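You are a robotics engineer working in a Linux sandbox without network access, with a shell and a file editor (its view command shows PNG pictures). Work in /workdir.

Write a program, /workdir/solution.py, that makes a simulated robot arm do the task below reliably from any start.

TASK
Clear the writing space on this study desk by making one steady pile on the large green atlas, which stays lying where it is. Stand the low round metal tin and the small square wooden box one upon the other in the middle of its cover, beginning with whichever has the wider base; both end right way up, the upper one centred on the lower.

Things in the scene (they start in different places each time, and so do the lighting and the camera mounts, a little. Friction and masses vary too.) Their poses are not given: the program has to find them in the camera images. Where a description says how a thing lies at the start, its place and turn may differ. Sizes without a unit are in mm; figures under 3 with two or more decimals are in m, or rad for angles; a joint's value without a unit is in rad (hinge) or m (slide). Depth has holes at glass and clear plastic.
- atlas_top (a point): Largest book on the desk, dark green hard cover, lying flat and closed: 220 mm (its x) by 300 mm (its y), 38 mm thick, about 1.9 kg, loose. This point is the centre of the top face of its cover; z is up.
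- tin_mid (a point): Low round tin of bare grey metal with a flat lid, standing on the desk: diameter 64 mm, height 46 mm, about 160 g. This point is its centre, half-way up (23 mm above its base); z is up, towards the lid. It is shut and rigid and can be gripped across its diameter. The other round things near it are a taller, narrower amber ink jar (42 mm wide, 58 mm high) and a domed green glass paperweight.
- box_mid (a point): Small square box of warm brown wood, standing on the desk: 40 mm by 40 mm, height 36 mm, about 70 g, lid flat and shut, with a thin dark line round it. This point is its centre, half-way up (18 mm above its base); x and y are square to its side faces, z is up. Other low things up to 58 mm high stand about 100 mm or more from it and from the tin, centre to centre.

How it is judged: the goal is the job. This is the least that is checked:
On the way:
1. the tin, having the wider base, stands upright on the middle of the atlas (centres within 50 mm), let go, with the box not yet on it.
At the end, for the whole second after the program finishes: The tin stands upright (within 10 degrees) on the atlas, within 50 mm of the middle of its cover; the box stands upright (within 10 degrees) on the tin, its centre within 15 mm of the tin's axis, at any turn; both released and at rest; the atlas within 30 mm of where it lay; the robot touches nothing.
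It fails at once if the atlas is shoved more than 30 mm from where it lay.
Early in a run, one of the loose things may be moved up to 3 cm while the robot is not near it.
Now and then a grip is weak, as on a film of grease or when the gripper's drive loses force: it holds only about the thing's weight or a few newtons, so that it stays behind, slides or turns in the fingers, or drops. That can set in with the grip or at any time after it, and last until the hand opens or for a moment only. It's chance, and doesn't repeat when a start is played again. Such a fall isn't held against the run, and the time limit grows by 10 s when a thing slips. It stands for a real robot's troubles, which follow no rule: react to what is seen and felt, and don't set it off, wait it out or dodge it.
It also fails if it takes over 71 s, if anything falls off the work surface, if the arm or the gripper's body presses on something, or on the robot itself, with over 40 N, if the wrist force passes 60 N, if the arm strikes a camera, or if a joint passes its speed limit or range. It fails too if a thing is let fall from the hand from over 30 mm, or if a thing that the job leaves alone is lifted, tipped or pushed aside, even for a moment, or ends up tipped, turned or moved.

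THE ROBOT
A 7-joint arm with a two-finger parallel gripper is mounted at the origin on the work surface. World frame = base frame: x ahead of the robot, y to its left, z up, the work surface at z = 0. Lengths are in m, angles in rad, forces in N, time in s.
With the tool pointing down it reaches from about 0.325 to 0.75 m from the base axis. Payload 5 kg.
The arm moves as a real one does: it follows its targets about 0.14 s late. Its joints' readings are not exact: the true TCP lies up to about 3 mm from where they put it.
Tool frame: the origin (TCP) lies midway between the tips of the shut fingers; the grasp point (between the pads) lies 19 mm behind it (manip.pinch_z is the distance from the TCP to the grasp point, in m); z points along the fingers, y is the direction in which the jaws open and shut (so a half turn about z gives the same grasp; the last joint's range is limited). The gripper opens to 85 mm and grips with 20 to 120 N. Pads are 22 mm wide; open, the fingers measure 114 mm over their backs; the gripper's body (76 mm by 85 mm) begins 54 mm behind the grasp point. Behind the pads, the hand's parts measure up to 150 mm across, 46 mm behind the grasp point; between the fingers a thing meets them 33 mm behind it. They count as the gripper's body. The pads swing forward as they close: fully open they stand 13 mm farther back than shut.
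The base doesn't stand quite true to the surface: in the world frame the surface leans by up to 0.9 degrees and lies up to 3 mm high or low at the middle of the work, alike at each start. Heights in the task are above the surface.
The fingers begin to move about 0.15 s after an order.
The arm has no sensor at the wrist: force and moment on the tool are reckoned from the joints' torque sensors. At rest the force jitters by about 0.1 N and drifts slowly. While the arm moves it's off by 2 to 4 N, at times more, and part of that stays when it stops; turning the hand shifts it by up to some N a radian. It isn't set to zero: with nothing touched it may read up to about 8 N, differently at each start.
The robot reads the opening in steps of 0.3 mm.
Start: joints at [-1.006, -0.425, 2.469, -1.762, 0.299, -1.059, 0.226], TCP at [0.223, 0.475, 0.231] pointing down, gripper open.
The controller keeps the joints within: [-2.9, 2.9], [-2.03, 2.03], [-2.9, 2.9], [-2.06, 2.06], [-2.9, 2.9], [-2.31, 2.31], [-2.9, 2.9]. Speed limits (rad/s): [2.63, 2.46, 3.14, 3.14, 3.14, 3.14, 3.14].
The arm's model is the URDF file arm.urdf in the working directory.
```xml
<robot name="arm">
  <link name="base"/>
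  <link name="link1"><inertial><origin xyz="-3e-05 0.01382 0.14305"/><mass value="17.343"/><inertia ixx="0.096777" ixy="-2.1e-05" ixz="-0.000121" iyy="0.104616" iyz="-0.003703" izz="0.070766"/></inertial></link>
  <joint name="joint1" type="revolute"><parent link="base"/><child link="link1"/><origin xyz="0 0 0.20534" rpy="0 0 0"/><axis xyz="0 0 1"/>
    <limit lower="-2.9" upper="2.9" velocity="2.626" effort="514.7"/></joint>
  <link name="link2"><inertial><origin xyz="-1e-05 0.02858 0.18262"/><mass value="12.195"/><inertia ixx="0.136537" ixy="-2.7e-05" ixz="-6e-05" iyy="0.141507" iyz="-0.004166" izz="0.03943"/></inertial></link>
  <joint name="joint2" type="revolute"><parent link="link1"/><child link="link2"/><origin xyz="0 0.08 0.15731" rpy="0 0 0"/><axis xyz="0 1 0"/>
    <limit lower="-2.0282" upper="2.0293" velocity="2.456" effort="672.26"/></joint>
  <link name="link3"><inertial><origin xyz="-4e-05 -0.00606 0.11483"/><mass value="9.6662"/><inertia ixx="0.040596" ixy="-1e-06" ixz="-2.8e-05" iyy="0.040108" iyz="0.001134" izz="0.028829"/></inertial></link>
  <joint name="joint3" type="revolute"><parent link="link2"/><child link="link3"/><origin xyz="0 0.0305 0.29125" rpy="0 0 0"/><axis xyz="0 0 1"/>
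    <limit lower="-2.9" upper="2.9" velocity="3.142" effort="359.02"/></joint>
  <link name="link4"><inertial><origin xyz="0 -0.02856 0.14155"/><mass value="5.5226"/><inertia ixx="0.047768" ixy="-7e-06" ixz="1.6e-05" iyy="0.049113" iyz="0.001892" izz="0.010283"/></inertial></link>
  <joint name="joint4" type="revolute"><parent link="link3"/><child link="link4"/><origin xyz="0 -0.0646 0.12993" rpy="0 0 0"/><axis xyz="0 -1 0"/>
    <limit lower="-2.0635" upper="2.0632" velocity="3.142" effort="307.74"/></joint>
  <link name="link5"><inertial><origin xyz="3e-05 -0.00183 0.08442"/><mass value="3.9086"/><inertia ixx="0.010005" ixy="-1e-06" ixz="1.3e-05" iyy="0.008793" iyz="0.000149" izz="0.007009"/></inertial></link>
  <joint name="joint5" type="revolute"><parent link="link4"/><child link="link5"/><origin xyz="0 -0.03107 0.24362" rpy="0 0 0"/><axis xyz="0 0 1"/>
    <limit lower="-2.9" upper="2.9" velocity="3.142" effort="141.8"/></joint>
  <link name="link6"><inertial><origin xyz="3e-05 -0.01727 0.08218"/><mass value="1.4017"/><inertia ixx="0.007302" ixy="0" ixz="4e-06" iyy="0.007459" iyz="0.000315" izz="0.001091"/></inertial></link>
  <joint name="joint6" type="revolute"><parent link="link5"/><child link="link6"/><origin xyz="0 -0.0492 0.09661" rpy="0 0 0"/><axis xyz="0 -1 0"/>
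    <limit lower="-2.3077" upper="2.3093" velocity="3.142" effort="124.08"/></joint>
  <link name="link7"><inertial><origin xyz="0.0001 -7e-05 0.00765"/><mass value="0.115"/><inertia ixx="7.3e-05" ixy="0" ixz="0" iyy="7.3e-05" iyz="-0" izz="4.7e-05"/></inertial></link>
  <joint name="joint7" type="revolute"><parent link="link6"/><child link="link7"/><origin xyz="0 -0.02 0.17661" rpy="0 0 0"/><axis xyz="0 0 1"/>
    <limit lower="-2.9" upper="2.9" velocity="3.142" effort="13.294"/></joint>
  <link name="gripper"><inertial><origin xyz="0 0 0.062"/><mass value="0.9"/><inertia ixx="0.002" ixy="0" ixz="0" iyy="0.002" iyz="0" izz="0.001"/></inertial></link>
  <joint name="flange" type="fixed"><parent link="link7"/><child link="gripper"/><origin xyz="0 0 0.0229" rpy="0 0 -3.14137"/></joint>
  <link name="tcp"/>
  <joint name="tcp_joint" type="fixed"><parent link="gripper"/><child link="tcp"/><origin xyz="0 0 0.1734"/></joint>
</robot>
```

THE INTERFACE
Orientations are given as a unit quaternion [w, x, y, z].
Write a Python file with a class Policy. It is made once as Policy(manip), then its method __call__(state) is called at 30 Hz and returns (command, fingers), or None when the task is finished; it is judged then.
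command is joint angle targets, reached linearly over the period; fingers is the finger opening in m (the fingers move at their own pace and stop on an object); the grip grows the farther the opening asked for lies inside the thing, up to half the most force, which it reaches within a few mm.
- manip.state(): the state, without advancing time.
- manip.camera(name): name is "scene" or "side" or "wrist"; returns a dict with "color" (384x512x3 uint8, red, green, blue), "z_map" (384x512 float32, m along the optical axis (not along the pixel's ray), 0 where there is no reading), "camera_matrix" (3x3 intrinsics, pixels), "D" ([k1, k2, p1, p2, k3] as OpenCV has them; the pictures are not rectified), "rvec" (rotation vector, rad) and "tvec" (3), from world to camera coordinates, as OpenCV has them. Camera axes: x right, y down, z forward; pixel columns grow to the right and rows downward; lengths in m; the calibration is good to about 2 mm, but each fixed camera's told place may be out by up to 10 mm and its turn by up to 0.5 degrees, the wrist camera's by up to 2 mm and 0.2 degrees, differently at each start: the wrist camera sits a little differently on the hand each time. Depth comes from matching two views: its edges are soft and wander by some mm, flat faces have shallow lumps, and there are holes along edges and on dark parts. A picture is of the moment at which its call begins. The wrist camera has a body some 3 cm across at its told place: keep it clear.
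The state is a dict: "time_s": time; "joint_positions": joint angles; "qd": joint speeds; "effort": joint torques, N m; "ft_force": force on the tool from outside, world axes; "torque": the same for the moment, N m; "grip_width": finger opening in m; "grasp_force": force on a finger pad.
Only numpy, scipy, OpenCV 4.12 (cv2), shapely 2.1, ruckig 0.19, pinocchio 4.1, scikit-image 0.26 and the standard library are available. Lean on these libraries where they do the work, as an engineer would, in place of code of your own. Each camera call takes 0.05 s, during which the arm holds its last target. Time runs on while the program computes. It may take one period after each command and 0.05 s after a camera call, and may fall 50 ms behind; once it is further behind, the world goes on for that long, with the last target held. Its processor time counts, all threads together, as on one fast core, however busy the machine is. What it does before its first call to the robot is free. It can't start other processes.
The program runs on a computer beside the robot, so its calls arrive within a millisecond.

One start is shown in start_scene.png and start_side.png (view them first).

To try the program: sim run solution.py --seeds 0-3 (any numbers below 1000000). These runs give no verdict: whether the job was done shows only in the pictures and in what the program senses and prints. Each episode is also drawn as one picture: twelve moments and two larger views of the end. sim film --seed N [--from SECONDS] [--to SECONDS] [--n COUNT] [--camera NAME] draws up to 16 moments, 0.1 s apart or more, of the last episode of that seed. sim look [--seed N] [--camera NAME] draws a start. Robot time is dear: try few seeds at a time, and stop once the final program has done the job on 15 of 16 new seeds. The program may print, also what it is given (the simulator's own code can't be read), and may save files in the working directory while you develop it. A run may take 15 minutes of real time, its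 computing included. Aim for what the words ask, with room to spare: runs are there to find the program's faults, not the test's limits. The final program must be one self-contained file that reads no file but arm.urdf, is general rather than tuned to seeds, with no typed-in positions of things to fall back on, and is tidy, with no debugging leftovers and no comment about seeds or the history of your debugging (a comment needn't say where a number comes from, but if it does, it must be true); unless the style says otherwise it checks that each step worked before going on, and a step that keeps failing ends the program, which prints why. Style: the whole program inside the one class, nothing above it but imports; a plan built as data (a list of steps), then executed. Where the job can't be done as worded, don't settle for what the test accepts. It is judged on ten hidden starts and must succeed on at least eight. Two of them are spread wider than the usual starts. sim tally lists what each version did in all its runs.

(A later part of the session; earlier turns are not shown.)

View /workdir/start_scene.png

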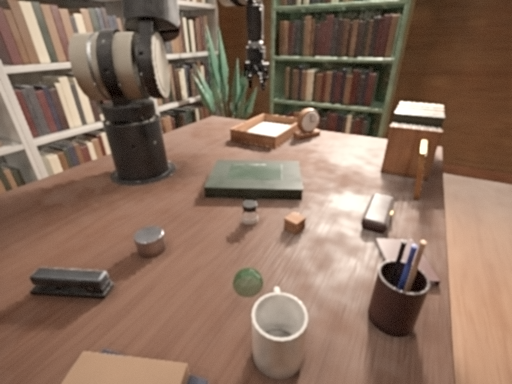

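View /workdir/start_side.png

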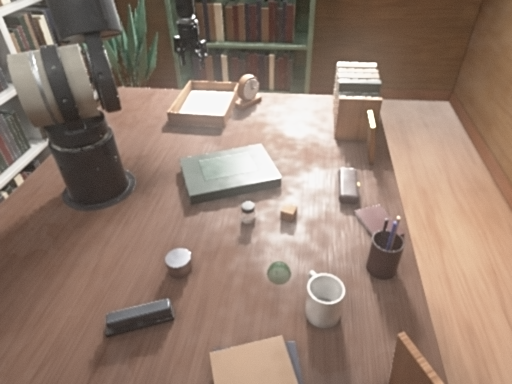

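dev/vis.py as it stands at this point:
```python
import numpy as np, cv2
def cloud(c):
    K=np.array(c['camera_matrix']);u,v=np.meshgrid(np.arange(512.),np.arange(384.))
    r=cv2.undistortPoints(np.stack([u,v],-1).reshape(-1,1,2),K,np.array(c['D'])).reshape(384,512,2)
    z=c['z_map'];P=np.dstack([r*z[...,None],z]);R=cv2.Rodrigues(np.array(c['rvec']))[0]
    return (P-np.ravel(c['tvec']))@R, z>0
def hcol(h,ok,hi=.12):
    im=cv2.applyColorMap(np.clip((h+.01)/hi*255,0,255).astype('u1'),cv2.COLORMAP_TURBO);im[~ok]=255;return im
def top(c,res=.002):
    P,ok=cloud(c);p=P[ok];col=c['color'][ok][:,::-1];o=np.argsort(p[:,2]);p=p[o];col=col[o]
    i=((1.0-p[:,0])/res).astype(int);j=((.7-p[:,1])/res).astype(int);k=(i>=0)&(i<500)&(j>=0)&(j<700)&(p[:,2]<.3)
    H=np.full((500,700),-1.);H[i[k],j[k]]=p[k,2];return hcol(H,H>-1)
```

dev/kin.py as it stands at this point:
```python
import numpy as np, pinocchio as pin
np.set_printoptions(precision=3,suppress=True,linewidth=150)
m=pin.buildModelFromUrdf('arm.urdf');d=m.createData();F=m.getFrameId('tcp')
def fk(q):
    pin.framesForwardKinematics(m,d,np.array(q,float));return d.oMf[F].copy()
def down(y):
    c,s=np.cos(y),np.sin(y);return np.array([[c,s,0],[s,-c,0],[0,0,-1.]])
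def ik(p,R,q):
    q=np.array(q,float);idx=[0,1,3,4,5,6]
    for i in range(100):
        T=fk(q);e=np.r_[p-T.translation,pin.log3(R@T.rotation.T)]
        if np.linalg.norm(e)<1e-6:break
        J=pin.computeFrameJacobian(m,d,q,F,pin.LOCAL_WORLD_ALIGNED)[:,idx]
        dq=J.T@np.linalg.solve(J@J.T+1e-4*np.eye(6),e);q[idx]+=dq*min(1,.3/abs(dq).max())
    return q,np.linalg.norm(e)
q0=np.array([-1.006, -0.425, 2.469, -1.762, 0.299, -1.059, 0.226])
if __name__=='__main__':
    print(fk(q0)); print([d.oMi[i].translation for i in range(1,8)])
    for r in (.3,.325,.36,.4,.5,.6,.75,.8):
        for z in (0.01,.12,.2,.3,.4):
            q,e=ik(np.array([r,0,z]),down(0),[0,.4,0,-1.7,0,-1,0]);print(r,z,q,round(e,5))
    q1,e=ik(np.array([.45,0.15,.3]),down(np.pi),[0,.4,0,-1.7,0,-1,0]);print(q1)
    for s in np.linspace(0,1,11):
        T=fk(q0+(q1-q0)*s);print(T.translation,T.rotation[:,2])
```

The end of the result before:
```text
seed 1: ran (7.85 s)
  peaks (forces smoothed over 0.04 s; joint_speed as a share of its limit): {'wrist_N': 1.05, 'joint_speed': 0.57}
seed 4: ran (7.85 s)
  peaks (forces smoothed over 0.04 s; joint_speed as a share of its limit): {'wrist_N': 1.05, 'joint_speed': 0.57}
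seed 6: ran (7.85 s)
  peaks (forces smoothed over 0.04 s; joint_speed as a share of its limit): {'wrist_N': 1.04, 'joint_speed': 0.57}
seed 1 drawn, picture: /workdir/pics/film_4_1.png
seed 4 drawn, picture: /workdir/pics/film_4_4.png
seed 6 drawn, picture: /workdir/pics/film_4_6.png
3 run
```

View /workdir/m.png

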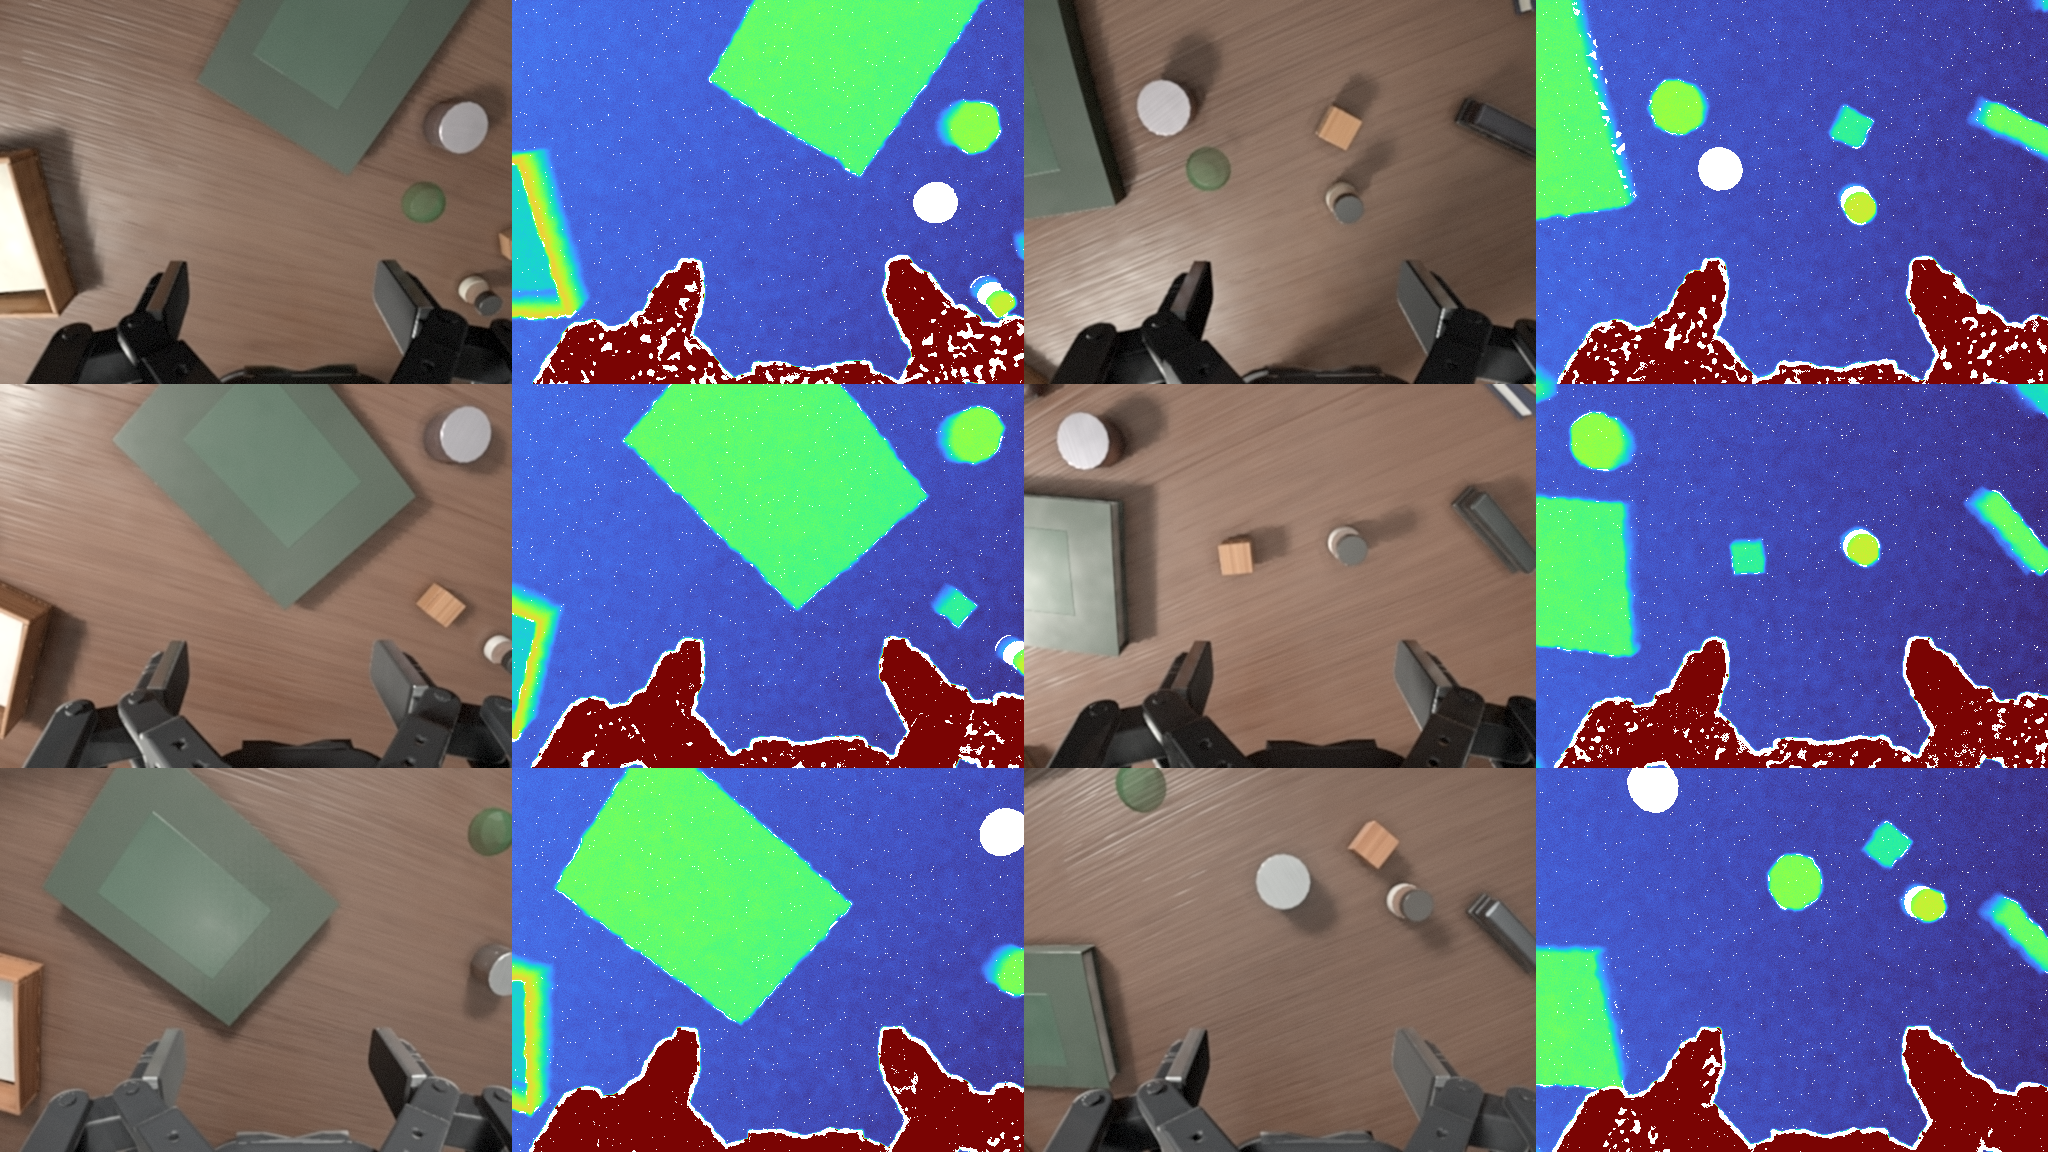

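```bash
cd /workdir; python3 -c "
import pickle,sys,glob;sys.path.insert(0,'dev');from vis import *;from kin import *
for r in (.31,.325,.36,.4):
  for q3 in (-1.5,-1.2,-.9,-.6,-.3,0,.3,.6,.9):
    q,e=ik(np.array([r,0,.005]),down(0),[-q3*.7,.6,q3,-1.9,q3*.7,-.6,0]);print(r,q,round(e,4))
rows=[]
for f in sorted(glob.glob('dev/d1_*')):
    o=pickle.load(open(f,'rb'))
    for i in (1,2,3):
        st=o[i][0];T=fk(st['joint_positions']);c=o[i][1]['wrist'];P,ok=cloud(c);p=P[ok&(abs(P[...,2])<.012)]
        A=np.c_[p[:,:2]-[.5,0],np.ones(len(p))];k=np.linalg.lstsq(A,p[:,2])[0]
        print(T.translation*1000,st['ft_force'],k*1000,np.std(A@k-p[:,2])*1000)
    rows.append(np.vstack([c['color'][...,::-1],hcol(P[...,2],ok)]))
cv2.imwrite('m.png',np.hstack(rows))
"
```

View /workdir/m.png

```text
0.31 [ 0.657  1.759 -1.5   -1.929  1.771 -1.571 -1.279] 0.0
0.31 [ 0.697  1.434 -1.2   -1.927  1.568 -1.177 -1.204] 0.0
0.31 [ 0.646  1.131 -0.9   -1.958  1.32  -0.821 -1.058] 0.0
0.31 [ 0.529  0.894 -0.6   -2.029  1.009 -0.547 -0.811] 0.0
0.31 [ 0.374  0.722 -0.3   -2.149  0.604 -0.351 -0.43 ] 0.0
0.31 [ 0.176  0.596  0.    -2.342 -0.    -0.203  0.176] 0.0
0.31 [-0.235  0.519  0.3   -2.606 -1.336 -0.151  1.361] 0.0
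0.31 [-0.489  0.505  0.6   -2.687 -1.477 -0.278  1.524] 0.0
0.31 [-0.688  0.52   0.9   -2.754 -1.463 -0.402  1.596] 0.0
0.325 [ 0.652  1.749 -1.5   -1.885  1.762 -1.559 -1.24 ] 0.0
0.325 [ 0.689  1.434 -1.2   -1.884  1.55  -1.177 -1.165] 0.0
0.325 [ 0.639  1.139 -0.9   -1.916  1.294 -0.833 -1.017] 0.0
0.325 [ 0.525  0.906 -0.6   -1.989  0.976 -0.566 -0.77 ] 0.0
0.325 [ 0.369  0.733 -0.3   -2.111  0.57  -0.375 -0.395] 0.0
0.325 [ 0.168  0.607  0.    -2.297 -0.    -0.238  0.168] 0.0
0.325 [-0.168  0.526  0.3   -2.538 -0.996 -0.178  1.082] 0.0
0.325 [-0.457  0.509  0.6   -2.639 -1.327 -0.287  1.398] 0.0
0.325 [-0.672  0.524  0.9   -2.71  -1.37  -0.412  1.509] 0.0
0.36 [ 0.634  1.73  -1.5   -1.78   1.742 -1.535 -1.154] 0.0
0.36 [ 0.666  1.438 -1.2   -1.781  1.512 -1.182 -1.079] 0.0
0.36 [ 0.619  1.161 -0.9   -1.816  1.239 -0.863 -0.929] 0.0
0.36 [ 0.511  0.935 -0.6   -1.892  0.91  -0.613 -0.686] 0.0
0.36 [ 0.355  0.763 -0.3   -2.016  0.507 -0.434 -0.332] 0.0
0.36 [ 0.152  0.636  0.    -2.19  -0.    -0.315  0.151] 0.0
0.36 [-0.12   0.555  0.3   -2.386 -0.623 -0.27   0.743] 0.0
0.36 [-0.406  0.529  0.6   -2.518 -1.041 -0.336  1.143] 0.0
0.36 [-0.642  0.546  0.9   -2.6   -1.187 -0.454  1.329] 0.0
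0.4 [ 0.606  1.713 -1.5   -1.658  1.719 -1.513 -1.062] 0.0
0.4 [ 0.633  1.446 -1.2   -1.661  1.472 -1.193 -0.986] 0.0
0.4 [ 0.591  1.19  -0.9   -1.699  1.186 -0.902 -0.839] 0.0
0.4 [ 0.49   0.973 -0.6   -1.778  0.849 -0.671 -0.606] 0.0
0.4 [ 0.338  0.802 -0.3   -1.901  0.455 -0.505 -0.279] 0.0
0.4 [ 0.136  0.676  0.    -2.065 -0.    -0.401  0.136] 0.0
0.4 [-0.113  0.595  0.3   -2.239 -0.48  -0.367  0.59 ] 0.0
0.4 [-0.379  0.566  0.6   -2.375 -0.849 -0.415  0.949] 0.0
0.4 [-0.619  0.585  0.9   -2.468 -1.043 -0.524  1.169] 0.0
[480.121 150.098 300.692] [ 2.56   1.575 -0.021] [ 1.214 10.121  1.238] 1.2838182400370033
[ 460.423 -198.938  300.15 ] [-0.26  -2.692  0.055] [3.291 9.858 2.168] 1.3937785295781446
[ 481.204 -200.385  132.536] [ 0.549 -0.218 -0.406] [ 2.971 11.067  2.689] 1.1228501474394252
[480.122 150.101 300.693] [-4.124  3.795 -0.193] [1.439 9.964 0.468] 1.3724794132600808
[ 460.423 -198.939  300.149] [-1.338  4.182 -0.808] [3.152 9.621 1.32 ] 1.5495564816493235
[ 481.203 -200.379  132.535] [-2.002  1.603 -0.502] [ 2.448 11.963  1.273] 1.2709691679728672
[480.121 150.1   300.692] [-4.565 -0.369 -2.186] [ 1.118 10.258  0.536] 1.254595911166336
[ 460.421 -198.939  300.15 ] [-5.662 -1.858 -0.112] [2.878 9.504 1.375] 1.4448563309303115
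[ 481.199 -200.384  132.534] [-7.429 -0.802 -1.367] [ 2.682 10.384  1.729] 1.2249942927815174
```

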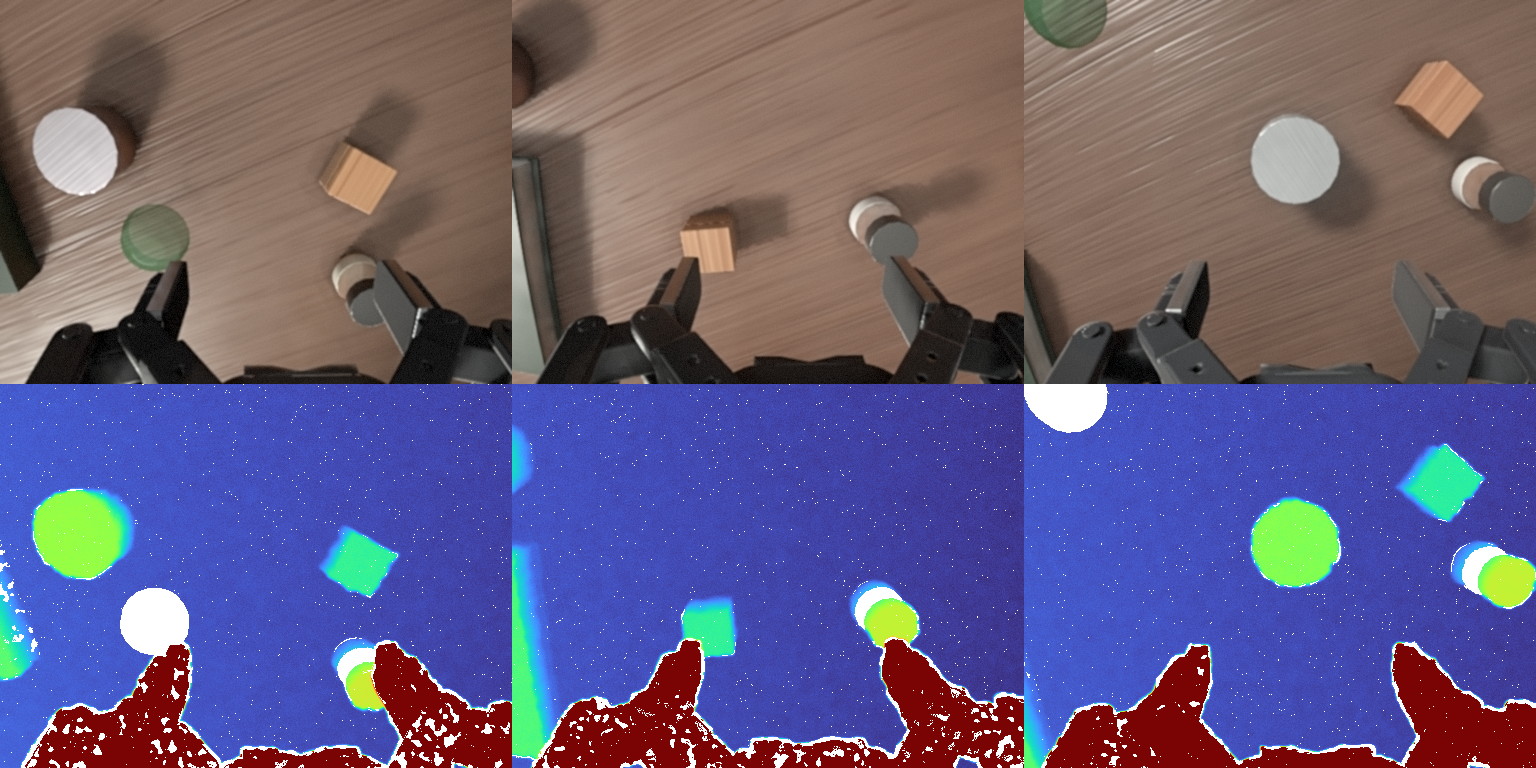

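```bash
cd /workdir; cat > solution.py <<'E'
import cv2
import numpy as np
import pinocchio as pin
import ruckig
import shapely
from scipy import ndimage
from scipy.interpolate import CubicSpline
from scipy.optimize import least_squares


class Policy:
    """Piles the tin and the box, the wider one first, on the middle of the atlas.

    Things are told apart by the height and outline of their top faces in the depth
    pictures. Steps are generators that yield one command per control period.
    A hand pose is [x, y, z, yaw, pitch]: the TCP, the heading of the hand's camera
    side, and the lean of the fingers from straight down towards that heading.
    """

    class StepFailed(Exception):
        """A step did not have the effect that it should have."""

    # size: the top face; fill: the share of its bounding rectangle that the face covers;
    # opening: the jaws on approach; centred: how near the middle of its support it must stand.
    THINGS = {
        "atlas": dict(size=(0.220, 0.300), height=0.038, fill=1.0),
        "tin": dict(size=(0.064, 0.064), height=0.046, fill=np.pi / 4, opening=0.085, centred=0.020),
        "box": dict(size=(0.040, 0.040), height=0.036, fill=1.0, opening=0.064, centred=0.007),
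    }
    TRIES = 4
    PERIOD = 1 / 30
    OPEN = 0.085
    SQUEEZE = 0.014         # the opening asked for lies this far inside the thing
    FIRM_GRIP = 15.0        # N on a pad
    TIP_HEIGHT = 0.005      # TCP above the base of the thing it grips
    CARRY_GAP = 0.020       # between a carried thing and what passes beneath it
    SLIP = 0.005            # sliding in the fingers that calls for a fresh grip
    TOUCH_FORCE = 5.0
    BUMP_FORCE = 18.0
    GLASS_HEIGHT = 0.058    # taken for whatever leaves a hole in the depth picture
    MAP_ORIGIN = np.array([-0.2, -0.9])
    MAP_SHAPE = (240, 360)
    MAP_CELL = 0.005
    MAP_CEILING = 0.2

    def __init__(self, manip):
        self.manip = manip
        self.model = pin.buildModelFromUrdf("arm.urdf")
        self.data = self.model.createData()
        self.tcp = self.model.getFrameId("tcp")
        self.state = None
        self.q = None               # joint targets
        self.pose = None            # hand pose that they stand for
        self.fingers = self.OPEN
        self.rays = {}
        self.desk = None            # z = desk . (x, y, 1)
        self.desk_points = []
        self.map = np.zeros(self.MAP_SHAPE, np.float32)     # heights above the desk
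        cells = np.moveaxis(np.indices(self.MAP_SHAPE), 0, -1)
        self.map_xy = self.MAP_ORIGIN + (cells + 0.5) * self.MAP_CELL
        self.seen = {}              # name -> top face as the wrist camera last saw it
        self.hints = {}             # name -> likely places according to the fixed cameras
        self.held = None            # the thing in the hand and how it lies there
        self.plan = self._make_plan()
        self.commands = self._execute()

    def __call__(self, state):
        self.state = state
        return next(self.commands, None)

    # ------------------------------------------------------------------ plan

    def _make_plan(self):
        """Each step is (action, arguments, index of the step to go back to if it fails)."""
        plan = [(self._survey, (), 0), (self._find, ("atlas",), 1)]
        support = "atlas"
        for name in sorted(("box", "tin"), key=lambda n: -self.THINGS[n]["size"][0]):
            again = len(plan)
            plan += [
                (self._find, (name,), again),
                (self._pick, (name, support), again),
                (self._carry, (name, support), again),
                (self._place, (name, support), again),
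                (self._check, (name, support), again),
            ]
            support = name
        return plan

    def _execute(self):
        self.q = np.array(self.state["joint_positions"], float)
        failures = [0] * len(self.plan)
        index = 0
        while index < len(self.plan):
            action, arguments, again = self.plan[index]
            try:
                yield from action(*arguments)
                index += 1
            except self.StepFailed as why:
                label = " ".join((action.__name__.strip("_"),) + arguments[:1])
                print(f"{self.state['time_s']:.1f} s: {label} failed: {why}")
                failures[index] += 1
                if failures[index] >= self.TRIES:
                    print(f"Giving up: {label} failed {self.TRIES} times.")
                    return
                yield from self._free_hand()
                index = again
        print(f"{self.state['time_s']:.1f} s: the pile stands.")

    # ----------------------------------------------------------------- steps

    def _survey(self):
        """Map the desk roughly with the fixed cameras while the hand is still above it all."""
        self._gather_hints(update_map=True)
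        yield from self._wait(self.PERIOD)

    def _find(self, name):
        """Get the thing's top face from the wrist camera."""
        for place in self._likely_places(name):
            yield from self._go_to_view(place, 0.38 if name == "atlas" else 0.23)
            if name in self._look():
                return
        self.seen.pop(name, None)
        raise self.StepFailed("it is not to be seen standing upright")

    def _pick(self, name, support):
        """Grip the thing, lift it a little and make sure that it came along."""
        if self._stands_on(name, support):
            return
        thing = self.THINGS[name]
        grasp = self._choose_grasp(name)
        for _ in range(3):
            hover = grasp.copy()
            hover[2] = max(self.seen[name]["z"] + 0.03, self._safe_height(grasp[:2], name))
            yield from self._move([hover])
            yield from self._settle()
            if name not in self._look():
                raise self.StepFailed("it is no longer under the hand")
            grasp = self._choose_grasp(name)
            if np.linalg.norm(grasp[:2] - hover[:2]) < 0.008 and abs(grasp[3] - hover[3]) < 0.3:
                break
        self.fingers = thing["opening"]
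        hover = np.r_[grasp[:2], self.seen[name]["z"] + 0.012, grasp[3:]]
        yield from self._move([hover], speed=0.15)
        yield from self._settle()
        if (yield from self._move([grasp], speed=0.06, stop=self._force_guard(self.BUMP_FORCE))):
            raise self.StepFailed("the fingers met something on the way down")
        yield from self._settle()

        self.fingers = thing["size"][0] - self.SQUEEZE
        yield from self._wait_for_fingers()
        if not self._grip_is_firm(name):
            raise self.StepFailed(f"no firm grip ({self.state['grip_width'] * 1000:.0f} mm, "
                                  f"{self.state['grasp_force']:.0f} N)")
        self.held = dict(name=name, x=0.0, z=self.TIP_HEIGHT - thing["height"] / 2, tilt=0.0)
        self._look_in_hand()
        self.held["gripped_z"] = self.held["z"]
        self._erase(name)
        yield from self._move([self._raised(self.CARRY_GAP)], speed=0.08)
        yield from self._settle()
        if self._has_slipped():
            yield from self._put_back(self.seen[name]["z"] - thing["height"])
            raise self.StepFailed("it slipped as it was lifted")

    def _carry(self, name, support):
        """Bring the thing low over the desk to its support, watching the grip on the way."""
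        if self.held is None:
            return
        goal = self.seen[support]["xy"]
        yaw = self._bearing(goal)
        if support != "atlas":
            # Stop short of a small support, where the wrist camera can see all of it.
            goal = goal - 0.064 * np.array([np.cos(yaw), np.sin(yaw)])
        route = self._plan_route(goal, yaw, self.seen[support]["z"])
        if route[0, 2] > self.pose[2] + 0.002:
            yield from self._move(route[:1], speed=0.12)
        if (yield from self._move(route[1:], speed=0.2, ramp=0.5, stop=self._slip_guard())):
            yield from self._rescue(route)
            raise self.StepFailed("it slipped on the way")
        yield from self._settle()

    def _place(self, name, support):
        """Centre the thing over its support, lower it until it touches, and let go."""
        if self.held is None:
            return
        self._look()
        target = self.seen[support]
        self._look_in_hand()
        rest = self._rest_pose(target["xy"], target["z"])
        above = np.r_[rest[:2], max(self.pose[2], rest[2] + 0.012), rest[3:]]
        if above[2] > self.pose[2] + 0.002:
            yield from self._move([self._raised(above[2] - self.pose[2])], speed=0.1)
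        yield from self._move([above], speed=0.12, stop=lambda: not self._is_between_pads(name))
        yield from self._set_down(target["xy"], target["z"])
        self.seen[name] = dict(self.seen[name], xy=target["xy"], z=target["z"] + self.THINGS[name]["height"])
        yield from self._free_hand()

    def _check(self, name, support):
        """Look from above whether the thing stands in the middle of its support."""
        yield from self._go_to_view(self.seen[support]["xy"], 0.38 if support == "atlas" else 0.23)
        if name not in self._look():
            raise self.StepFailed(f"it is not to be seen upright on the {support}")
        if not self._stands_on(name, support):
            raise self.StepFailed(f"it does not stand in the middle of the {support}")
        offset = np.linalg.norm(self.seen[name]["xy"] - self.seen[support]["xy"])
        print(f"{self.state['time_s']:.1f} s: the {name} stands on the {support}, {offset * 1000:.1f} mm off centre.")

    def _stands_on(self, name, support):
        top, below, thing = self.seen[name], self.seen[support], self.THINGS[name]
        return (np.linalg.norm(top["xy"] - below["xy"]) < thing["centred"]
                and abs(top["z"] - below["z"] - thing["height"]) < 0.006)

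    def _likely_places(self, name):
        """Where it last was, then where the fixed cameras see its like, then all within reach."""
        if name in self.seen:
            yield self.seen[name]["xy"]
            self._gather_hints()
        yield from self.hints[name][:3]
        for bearing in (0.7, 0.0, -0.7):
            yield 0.53 * np.array([np.cos(bearing), np.sin(bearing)])

    # -------------------------------------------------------------- handling

    def _choose_grasp(self, name):
        """The grasp pose that leaves the hand the most room, with little turning of the wrist."""
        thing, top = self.THINGS[name], self.seen[name]
        z = top["z"] - thing["height"] + self.TIP_HEIGHT
        bearing = self._bearing(top["xy"])
        if name == "box":
            turns = (top["yaw"] - bearing) % (np.pi / 2) + np.pi / 2 * np.arange(-2, 2)
            turns = turns[np.abs(turns) < 1.7]
        else:
            turns = np.radians(np.arange(-90, 91, 10))

        offsets = self.map_xy - top["xy"]
        heights = self.map + self._desk_z(self.map_xy) - z
        near = (np.linalg.norm(offsets, axis=-1) < 0.16) & (heights > 0.003) & ~self._footprint(name)
        offsets, heights = offsets[near], heights[near]
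        half = thing["opening"] / 2
        # Pads, finger links, body and camera: middle and half length in x, half width, height above the TCP.
        parts = [(0.0, 0.012, half + 0.015, 0.0), (0.0, 0.02, half + 0.033, 0.04),
                 (0.0, 0.04, 0.075, 0.06), (0.06, 0.045, 0.04, 0.115)]

        def room(turn):
            x, y = (offsets @ self._rotation(bearing + turn, 0.0)[:2, :2]).T
            gaps = [np.maximum([np.abs(x - middle) - dx, np.abs(y) - dy, above - heights], 0)
                    for middle, dx, dy, above in parts]
            return np.linalg.norm(gaps, axis=1).min(initial=0.03)

        present = 0.0 if self.pose is None else self.pose[3] - bearing
        turn = max(turns, key=lambda t: room(t) - 0.003 * abs(t) - 0.003 * abs(t - present))
        if room(turn) <= 0.0:
            raise self.StepFailed("there is no room for the fingers round it")
        return np.r_[top["xy"], z, bearing + turn, 0.0]

    def _plan_route(self, goal, yaw, goal_level):
        """Hand poses to the goal that keep the held thing low and bend round what stands in the way."""
        hang = self._hang()
        floor = self._floor_map(0.05)
        start = self.pose[:2]
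        s = np.linspace(0, 1, 40)[:, None]
        across = np.array([[0, -1], [1, 0]]) @ (goal - start) / max(np.linalg.norm(goal - start), 0.2)
        best = None
        for bend in (0.0, 0.04, -0.04, 0.08, -0.08, 0.12, -0.12):
            xy = start + s * (goal - start) + 4 * s * (1 - s) * bend * across
            radius = np.linalg.norm(xy, axis=1)
            if bend and (radius.min() < 0.34 or radius.max() > 0.72):
                continue
            level = self._sample(floor, xy)
            length = np.linalg.norm(np.diff(xy, axis=0), axis=1).sum()
            cost = length * (1 + 100 * level.mean())
            if best is None or cost < best[0]:
                best = cost, xy, level, length
        _, xy, level, length = best
        z = level + self._desk_z(xy)
        z[-1] = max(z[-1], goal_level)
        reach = int(np.clip(0.035 * len(s) / max(length, 1e-3), 1, len(s)))
        z = ndimage.maximum_filter1d(z, 2 * reach + 1, mode="nearest")
        z = ndimage.gaussian_filter1d(z, reach / 2, mode="nearest", truncate=2.0)
        return np.column_stack([xy, z + hang + self.CARRY_GAP,
                                self.pose[3] + s * (yaw - self.pose[3]), np.zeros(len(s))])

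    def _rescue(self, route):
        """Stand a slipping thing on the nearest free and level spot of its route."""
        name = self.held["name"]
        yield from self._settle()
        self._expect_in_hand()
        window = self._disc(0.06)
        highest = self._sample(cv2.dilate(self.map, window), route[:, :2])
        lowest = self._sample(cv2.erode(self.map, window), route[:, :2])
        level = np.flatnonzero(highest - lowest < 0.008)
        here = np.argmin(np.linalg.norm(route[:, :3] - self.pose[:3], axis=1))
        if len(level):
            spot = level[np.argmin(np.abs(level - here))]
            floor = self._sample(self.map, route[spot, :2]) + self._desk_z(route[spot, :2])
        else:
            spot, floor = 0, self.seen[name]["z"] - self.THINGS[name]["height"]
        if spot != here:
            way = route[here::1 if spot > here else -1][:abs(spot - here) + 1].copy()
            way[:, 2] += max(self.held["z"] - self.held["gripped_z"], 0.0)
            yield from self._move(way[:1], speed=0.1)
            yield from self._move(way[1:], speed=0.15, stop=lambda: not self._is_between_pads(name))
        yield from self._put_back(floor)

    def _put_back(self, level):
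        """Stand the held thing on the level beneath it, to be gripped afresh."""
        self.seen[self.held["name"]]["xy"] = self.pose[:2].copy()
        yield from self._set_down(self.pose[:2].copy(), level)

    def _set_down(self, xy, level):
        """Lower the held thing, upright, on to the given spot until the arm feels it touch."""
        yield from self._settle()
        self._expect_in_hand()
        rest = self._rest_pose(xy, level)
        start = rest + [0, 0, np.clip(self.pose[2] - rest[2], 0.0, 0.006), 0, 0]
        if not (yield from self._move([start], speed=0.06, stop=self._force_guard(self.BUMP_FORCE))):
            yield from self._settle()
            # A thing that slides in the fingers gives no push: then the hand stops before the tips touch.
            end = np.r_[rest[:2], max(rest[2] - 0.006, level + 0.001), rest[3:]]
            yield from self._move([end], speed=0.012, ramp=0.15, stop=self._force_guard(self.TOUCH_FORCE))
        yield from self._wait(0.1)

    def _rest_pose(self, xy, level):
        """The hand pose in which the held thing stands upright on the given spot."""
        held = self.held
        pitch = float(np.clip(-held["tilt"], -0.4, 0.4)) if abs(held["tilt"]) > 0.05 else 0.0
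        centre = np.r_[xy, level + self.THINGS[held["name"]]["height"] / 2]
        position = centre - self._rotation(self.pose[3], pitch) @ [held["x"], 0.0, held["z"]]
        return np.r_[position, self.pose[3], pitch]

    def _hang(self):
        """How far the base of the held thing lies below the TCP."""
        return self.held["z"] + self.THINGS[self.held["name"]]["height"] / 2

    def _free_hand(self):
        """Open the fingers and draw them straight up, clear of everything."""
        name = self.held["name"] if self.held else None
        if self.fingers < self.state["grip_width"] + 0.002:
            self.fingers = min(self.state["grip_width"] + 0.026, self.OPEN)
            if name:
                self.fingers = self.THINGS[name]["opening"]
            yield from self._wait_for_fingers()
        self.held = None
        if self.pose is not None and self.pose[2] < 0.18:
            yield from self._move([self._raised(np.clip(0.19 - self.pose[2], 0.06, 0.09))], speed=0.2)
        self.fingers = self.OPEN

    def _is_between_pads(self, name):
        return self.state["grip_width"] > self.THINGS[name]["size"][0] - self.SQUEEZE / 2

    def _grip_is_firm(self, name):
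        return (abs(self.state["grip_width"] - self.THINGS[name]["size"][0]) < 0.003
                and self.state["grasp_force"] > self.FIRM_GRIP)

    def _expect_in_hand(self):
        name = self.held["name"]
        if not self._is_between_pads(name):
            self.seen[name]["xy"] = self.pose[:2].copy()
            raise self.StepFailed("it fell from the fingers")
        self._look_in_hand()

    def _has_slipped(self):
        if not self._is_between_pads(self.held["name"]):
            return True
        self._look_in_hand()
        return self.held["z"] - self.held["gripped_z"] > self.SLIP or abs(self.held["tilt"]) > 0.2

    def _slip_guard(self):
        """A stop condition that feels the grip all the time and looks at it now and then."""
        looked = self.state["time_s"]

        def slipping():
            nonlocal looked
            if not self._grip_is_firm(self.held["name"]):
                return True
            if self.state["time_s"] - looked < 0.5:
                return False
            looked = self.state["time_s"]
            return self._has_slipped()
        return slipping

    def _force_guard(self, limit):
        """A stop condition for a downward move: the hand is pushed up harder than at present."""
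        before = self.state["ft_force"][2]

        def touching():
            if self.state["ft_force"][2] - before < limit:
                return False
            self._yield_to_contact()
            return True
        return touching

    # ------------------------------------------------------------ perception

    def _cloud(self, camera):
        """One picture as world points, with the rays to them, where it has readings, and its viewpoint."""
        shot = self.manip.camera(camera)
        depth = cv2.medianBlur(np.asarray(shot["z_map"], np.float32), 3)
        if camera not in self.rays:
            pixels = np.indices(depth.shape, np.float32)[::-1].reshape(2, -1).T
            flat = cv2.undistortPoints(np.ascontiguousarray(pixels)[:, None],
                                       np.asarray(shot["camera_matrix"], float), np.asarray(shot["D"], float))
            self.rays[camera] = np.dstack([flat.reshape(*depth.shape, 2), np.ones_like(depth)])
        rotation = cv2.Rodrigues(np.asarray(shot["rvec"], float))[0]
        eye = (-rotation.T @ np.ravel(shot["tvec"])).astype(np.float32)
        rays = cv2.transform(self.rays[camera], rotation.T)
        return dict(points=eye + rays * depth[..., None], rays=rays, valid=depth > 0, eye=eye)

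    def _gather_hints(self, update_map=False):
        faces = {name: [] for name in self.THINGS}
        for camera in ("scene", "side"):
            view = self._cloud(camera)
            view["hidden"] = np.zeros_like(view["valid"])
            desk = self._fit_desk(self._desk_samples(view))
            view["heights"] = view["points"][..., 2] - view["points"][..., :2] @ desk[:2] - desk[2]
            if update_map:
                self._update_map(view, view["valid"] & (view["heights"] < self.MAP_CEILING))
            for name in faces:
                faces[name] += self._top_faces(view, name, slack=2.5)
        for name, found in faces.items():
            self.hints[name] = []
            for face in sorted(found, key=lambda f: f["misfit"]):
                if all(np.linalg.norm(face["xy"] - other) > 0.06 for other in self.hints[name]):
                    self.hints[name].append(face["xy"])

    def _look(self):
        """Update the desk, the map and the things from the wrist camera; return the names of those seen."""
        hand = self._forward(self.state["joint_positions"])
        view = self._cloud("wrist")
        local = (view["points"] - hand.translation.astype(np.float32)) @ hand.rotation.astype(np.float32)
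        reach = self._hang() + 0.006 if self.held else 0.0
        own = (view["valid"] & (local[..., 2] < max(reach, 0.0))
               & (np.abs(local[..., 0]) < 0.05) & (np.abs(local[..., 1]) < 0.09))
        view["hidden"] = cv2.dilate(own.astype(np.uint8), np.ones((13, 13), np.uint8)) > 0
        view["valid"] &= ~view["hidden"]
        if hand.translation[2] > 0.2:
            self.desk_points.append(self._desk_samples(view))
            self.desk = self._fit_desk(np.vstack(self.desk_points))
        view["heights"] = view["points"][..., 2] - self._desk_z(view["points"][..., :2])
        self._update_map(view, view["valid"])
        self._map_glass(view)
        names = []
        for name in self.THINGS:
            faces = [] if self.held and name == self.held["name"] else self._top_faces(view, name, slack=1.0)
            if faces:
                self.seen[name] = min(faces, key=lambda f: f["misfit"])
                names.append(name)
        return names

    @staticmethod
    def _desk_samples(view):
        points = view["points"][::8, ::8][view["valid"][::8, ::8]]
        return points[(np.abs(points[:, 2]) < 0.03) & (np.linalg.norm(points[:, :2], axis=1) < 0.85)]

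    def _fit_desk(self, points):
        if len(points) < 100:
            raise self.StepFailed("the desk is not to be seen")
        design = np.column_stack([points[:, :2], np.ones(len(points))])
        plane = np.array([0.0, 0.0, np.median(points[:, 2])])
        for band in (0.012, 0.008, 0.005, 0.004):
            keep = np.abs(design @ plane - points[:, 2]) < band
            plane = np.linalg.lstsq(design[keep], points[keep, 2], rcond=None)[0]
        return plane

    def _desk_z(self, xy):
        return xy @ self.desk[:2] + self.desk[2]

    def _top_faces(self, view, name, slack):
        """Wholly visible level faces with the thing's outline, at a height at which its top can be."""
        thing = self.THINGS[name]
        atlas, tin = self.THINGS["atlas"]["height"], self.THINGS["tin"]["height"]
        floors = {"atlas": [0.0], "tin": [0.0, atlas], "box": [0.0, atlas, tin, atlas + tin]}[name]
        faces = []
        for floor in floors:
            top = floor + thing["height"]
            band = view["valid"] & (np.abs(view["heights"] - top) < 0.003 + 0.002 * slack)
            if name != "atlas" and floor == 0.0 and "atlas" in self.seen:
                band[band] = ~self._inside("atlas", view["points"][band][:, :2], 0.004)
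            band = cv2.morphologyEx(band.astype(np.uint8), cv2.MORPH_OPEN, np.ones((3, 3), np.uint8))
            for outline in cv2.findContours(band, cv2.RETR_EXTERNAL, cv2.CHAIN_APPROX_NONE)[0]:
                face = self._measure_face(view, band, outline, name, top, slack) if len(outline) > 15 else None
                if face:
                    faces.append(face)
        return faces

    def _measure_face(self, view, band, outline, name, top, slack):
        """The place, turn and misfit of an outlined face, or None if it can't be the thing's top."""
        thing = self.THINGS[name]
        u, v = outline[:, 0].T
        xy = view["points"][v, u, :2]
        (cx, cy), sides, angle = cv2.minAreaRect(xy)
        tolerance = (0.014 if name == "atlas" else 0.008) * slack
        size_error = np.abs(np.sort(sides) - thing["size"]).max()
        if size_error > tolerance or not 0.22 < np.hypot(cx, cy) < 0.85:
            return None
        if name != "atlas":
            cut = cv2.dilate(np.pad(view["hidden"], 1, constant_values=True).astype(np.uint8), np.ones((5, 5), np.uint8))
            if cut[v + 1, u + 1].mean() > 0.1:
                return None
        inner = cv2.drawContours(np.zeros_like(band), [outline], 0, 1, cv2.FILLED) > 0
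        on_face = inner & (band > 0)
        fill_error = abs(cv2.contourArea(xy) / np.prod(sides) - 0.96 * thing["fill"])
        if on_face.sum() < 0.6 * inner.sum() or fill_error > 0.1 + 0.1 * slack:
            return None
        height = float(np.median(view["heights"][on_face]))
        if name == "atlas":
            centre = np.array([cx, cy])
            yaw = np.radians(angle + (0 if sides[0] < sides[1] else 90))
        else:
            centre = np.array(shapely.Polygon(xy).convex_hull.centroid.coords[0])
            yaw = np.angle(-np.sum(((xy - centre) @ [1, 1j]) ** 4)) / 4
        z = height + np.mean(view["points"][on_face][:, 2] - view["heights"][on_face])
        if name == "atlas" and self.desk is not None:
            z = height + self._desk_z(centre)
        return dict(xy=centre, z=float(z), yaw=yaw, sides=sides,
                    misfit=size_error / tolerance + 5 * fill_error + abs(height - top) / 0.005)

    def _look_in_hand(self):
        """Fit the held thing's side profile to the depth points midway between the pads."""
        held, thing = self.held, self.THINGS[self.held["name"]]
        hand = self._forward(self.state["joint_positions"])
        view = self._cloud("wrist")
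        x, y, z = ((view["points"][::3, ::3][view["valid"][::3, ::3]] - hand.translation) @ hand.rotation).T
        half = np.array([thing["size"][0], thing["height"]]) / 2
        strip = (np.abs(y) < 0.008) & (np.abs(x) < half[0] + 0.02) & (z > -0.05)
        middle = strip & (np.abs(x - held["x"]) < 0.6 * half[0])
        if middle.sum() < 20:
            return
        top = np.median(z[middle])
        strip &= z < top + half[1]
        points = np.column_stack([x[strip], z[strip]])
        slope, level = np.polyfit(x[middle] - held["x"], z[middle], 1)
        fit = least_squares(lambda p: p[0] * (x[middle] - held["x"]) + p[1] - z[middle], [slope, level],
                            loss="soft_l1", f_scale=0.001, max_nfev=8)
        slope, level = fit.x
        along, down = np.array([[1, slope], [-slope, 1]]) / np.hypot(1, slope)
        depth = (points - [held["x"], level]) @ down
        on_top = points[np.abs(depth) < 0.003]
        if len(on_top) < 20:
            return
        front = np.percentile(on_top @ along, 99)
        centre = (front - half[0]) * along + (np.array([held["x"], level]) @ down + half[1]) * down
        held.update(x=centre[0], z=centre[1], tilt=-np.arctan(slope))

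    def _inside(self, name, xy, margin):
        """Which of the points lie within the thing's outline, grown by the margin."""
        top, half = self.seen[name], np.array(self.THINGS[name]["size"]) / 2 + margin
        local = (xy - top["xy"]) @ self._rotation(top["yaw"], 0.0)[:2, :2]
        if name == "tin":
            return np.linalg.norm(local, axis=-1) < half[0]
        return (np.abs(local) < half).all(axis=-1)

    # ------------------------------------------------------------ height map

    def _cells(self, xy):
        index = np.floor((xy - self.MAP_ORIGIN) / self.MAP_CELL).astype(int)
        return tuple(np.moveaxis(np.clip(index, 0, np.array(self.MAP_SHAPE) - 1), -1, 0))

    def _sample(self, grid, xy):
        return grid[self._cells(xy)]

    def _disc(self, radius):
        return cv2.getStructuringElement(cv2.MORPH_ELLIPSE, (2 * round(radius / self.MAP_CELL) + 1,) * 2)

    def _update_map(self, view, use):
        """Overwrite the cells that the picture shows with the highest point in each."""
        use = use[::2, ::2]
        xy, heights = view["points"][::2, ::2][use][:, :2], view["heights"][::2, ::2][use]
        fresh = np.full(self.MAP_SHAPE, -1.0, np.float32)
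        np.maximum.at(fresh, self._cells(xy), np.clip(heights, 0, self.MAP_CEILING).astype(np.float32))
        self.map = np.where(fresh >= 0, fresh, self.map)

    def _map_glass(self, view):
        holes = (~view["valid"] & ~view["hidden"]).astype(np.uint8)
        rays = view["rays"][cv2.morphologyEx(holes, cv2.MORPH_OPEN, np.ones((11, 11), np.uint8)) > 0]
        drop = self._desk_z(view["eye"][:2]) + 0.015 - view["eye"][2]
        cells = self._cells(view["eye"][:2] + rays[:, :2] * drop / rays[:, 2:])
        self.map[cells] = np.maximum(self.map[cells], self.GLASS_HEIGHT)

    def _footprint(self, name):
        return self._inside(name, self.map_xy, 0.009)

    def _erase(self, name):
        top = self.seen[name]
        self.map[self._footprint(name)] = max(top["z"] - self.THINGS[name]["height"] - self._desk_z(top["xy"]), 0.0)

    def _floor_map(self, radius):
        """The lowest level for the fingertips, of the given reach, with the body and camera above them."""
        return np.max([cv2.dilate(self.map, self._disc(r)) - above
                       for r, above in ((radius, 0.0), (0.08, 0.05), (0.11, 0.11))], axis=0)

    def _safe_height(self, xy, name):
        return self._sample(self._floor_map(0.065), xy) + self._desk_z(xy) + 0.015

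    # ---------------------------------------------------------------- motion

    @staticmethod
    def _bearing(xy):
        return float(np.arctan2(xy[1], xy[0]))

    @staticmethod
    def _rotation(yaw, pitch):
        return pin.rpy.rpyToMatrix(np.pi, -pitch, yaw)

    def _raised(self, height):
        return self.pose + [0, 0, height, 0, 0]

    def _forward(self, q):
        pin.framesForwardKinematics(self.model, self.data, np.asarray(q, float))
        return self.data.oMf[self.tcp].copy()

    def _inverse(self, pose, guess):
        """Joint angles for a hand pose. Near the base the elbow swings out, so that it need not fold as far."""
        q = np.array(guess, float)
        q[2] = np.interp(np.hypot(*pose[:2]), (0.32, 0.52), (-0.8, 0.0))
        free = [0, 1, 3, 4, 5, 6]
        rotation = self._rotation(*pose[3:])
        for _ in range(60):
            hand = self._forward(q)
            error = np.r_[pose[:3] - hand.translation, pin.log3(rotation @ hand.rotation.T)]
            if np.linalg.norm(error) < 1e-5:
                if (q > self.model.lowerPositionLimit + 0.02).all() and (q < self.model.upperPositionLimit - 0.02).all():
                    return q
                break
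            jacobian = pin.computeFrameJacobian(self.model, self.data, q, self.tcp, pin.LOCAL_WORLD_ALIGNED)[:, free]
            step = jacobian.T @ np.linalg.solve(jacobian @ jacobian.T + 1e-5 * np.eye(6), error)
            q[free] += step * min(1.0, 0.3 / np.abs(step).max())
        raise self.StepFailed(f"{np.round(pose[:3], 3)} is out of reach")

    def _go_to_view(self, xy, height):
        """Point the open hand at a place on the desk from above."""
        bearing, radius = self._bearing(xy), np.linalg.norm(xy)
        reach = np.clip(radius, 0.40, 0.56 if height > 0.3 else 0.64)
        pitch = np.arctan2(radius - reach, height)
        pose = np.array([reach * np.cos(bearing), reach * np.sin(bearing), height, bearing, pitch])
        q = self._inverse(pose, [bearing + 0.1, 0.5, 0.0, -1.4, 0.0, -1.2, 0.1])
        self.fingers = self.OPEN
        way = np.linspace(self.q, q, 20)
        yield from self._follow(way, [self._forward(point).translation for point in way], 0.5, 0.4)
        self.pose = pose
        yield from self._settle()

    def _move(self, poses, speed=0.3, ramp=0.3, stop=None):
        """Move the hand through the poses in straight lines; return whether `stop` cut the move short."""
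        way = [self.pose]
        for pose in poses:
            change = np.abs(pose - way[-1])
            count = int(max(change[:3].max() / 0.015, change[3:].max() / 0.15)) + 1
            way.extend(np.linspace(way[-1], pose, count + 1)[1:])
        way = np.array(way)
        joints = [self.q]
        for pose in way[1:]:
            joints.append(self._inverse(pose, joints[-1]))
        stopped = yield from self._follow(np.array(joints), way[:, :3], speed, ramp, stop)
        self.pose = self._pose_of(self.q) if stopped else way[-1]
        return stopped

    def _pose_of(self, q):
        hand = self._forward(q)
        _, pitch, yaw = pin.rpy.matrixToRpy(hand.rotation)
        turn = (yaw - self.pose[3] + np.pi) % (2 * np.pi) - np.pi
        return np.r_[hand.translation, self.pose[3] + turn, -pitch]

    def _follow(self, joints, positions, speed, ramp, stop=None):
        """Run along a joint path, within the TCP speed and half the joints' speed limits."""
        times = np.maximum(np.linalg.norm(np.diff(positions, axis=0), axis=1) / speed,
                           (np.abs(np.diff(joints, axis=0)) / (0.5 * self.model.velocityLimit)).max(axis=1))
        knots = np.r_[0.0, np.cumsum(np.maximum(times, 1e-4))]
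        path = CubicSpline(knots, joints, bc_type="natural")
        timer, now, then = ruckig.Ruckig(1, self.PERIOD), ruckig.InputParameter(1), ruckig.OutputParameter(1)
        now.current_position, now.target_position = [0.0], [knots[-1]]
        now.max_velocity, now.max_acceleration, now.max_jerk = [1.0], [1 / ramp], [8 / ramp]
        stopped, result = False, ruckig.Result.Working
        while result == ruckig.Result.Working:
            if stop and not stopped:
                commanded = self.q
                stopped = stop()
                if self.q is not commanded:
                    break
                if stopped:
                    now.control_interface = ruckig.ControlInterface.Velocity
            result = timer.update(now, then)
            then.pass_to_input(now)
            self.q = path(np.clip(then.new_position[0], 0.0, knots[-1]))
            yield self.q, self.fingers
        return stopped

    def _yield_to_contact(self):
        self.q = np.array(self.state["joint_positions"], float)

    def _wait(self, seconds):
        for _ in range(round(seconds / self.PERIOD)):
            yield self.q, self.fingers

    def _settle(self):
        """Wait until the arm has caught up with its target."""
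        yield from self._wait(0.15)
        for _ in range(15):
            if np.abs(self.state["qd"]).max() < 0.015:
                return
            yield self.q, self.fingers

    def _wait_for_fingers(self):
        yield from self._wait(0.3)
        for _ in range(15):
            width = self.state["grip_width"]
            yield from self._wait(0.1)
            if abs(self.state["grip_width"] - width) < 0.0005:
                return
E
cat > dev/off.py <<'E'
import sys,pickle,glob,time;sys.path.insert(0,'.')
import numpy as np;np.set_printoptions(precision=4,suppress=True)
from solution import Policy
class M:
    def camera(s,n): return s.d[n]
for f in sorted(glob.glob('dev/d1_*'))+['dev/d0.pkl']:
    o=pickle.load(open(f,'rb'));m=M();p=Policy(m)
    if 'd0' in f:o=[o]
    m.d=o[0][1];t=time.process_time();p._gather_hints(True);print(f,p.hints,time.process_time()-t)
    for st,d in o[1:]:
        m.d=d;p.state=st;t=time.process_time();n=p._look();print(' look',round(time.process_time()-t,3))
        for k in n:print('   ',k,{a:np.round(b,4) for a,b in p.seen[k].items()})
    for k in('tin','box'):
        if k in p.seen:print(k,p._choose_grasp(k))
E
python3 dev/off.py
```

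```text
dev/d1_179921839371.pkl {'atlas': [array([0.6606, 0.1217])], 'tin': [array([ 0.5877, -0.068 ])], 'box': [array([ 0.4662, -0.263 ])]} 0.094871347
 look 0.033
    tin {'xy': array([ 0.5916, -0.0763]), 'z': np.float64(0.0465), 'yaw': np.float64(-0.4715), 'sides': array([0.0647, 0.061 ]), 'misfit': np.float64(0.4032)}
 look 0.018
    tin {'xy': array([ 0.5733, -0.0857]), 'z': np.float64(0.0475), 'yaw': np.float64(0.4427), 'sides': array([0.0602, 0.061 ]), 'misfit': np.float64(0.7391)}
    box {'xy': array([ 0.4667, -0.2715]), 'z': np.float64(0.0349), 'yaw': np.float64(0.7519), 'sides': array([0.041 , 0.0391]), 'misfit': np.float64(0.845)}
 look 0.017
    tin {'xy': array([ 0.5734, -0.0843]), 'z': np.float64(0.048), 'yaw': np.float64(0.2364), 'sides': array([0.0642, 0.0652]), 'misfit': np.float64(0.3571)}
    box {'xy': array([ 0.4658, -0.2721]), 'z': np.float64(0.0354), 'yaw': np.float64(0.7223), 'sides': array([0.0424, 0.041 ]), 'misfit': np.float64(0.8418)}
Traceback (most recent call last):
  File "/workdir/dev/off.py", line 14, in <module>
    if k in p.seen:print(k,p._choose_grasp(k))
                           ~~~~~~~~~~~~~~~^^^
  File "/workdir/solution.py", line 252, in _choose_grasp
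    raise self.StepFailed("there is no room for the fingers round it")
solution.Policy.StepFailed: there is no room for the fingers round it
```

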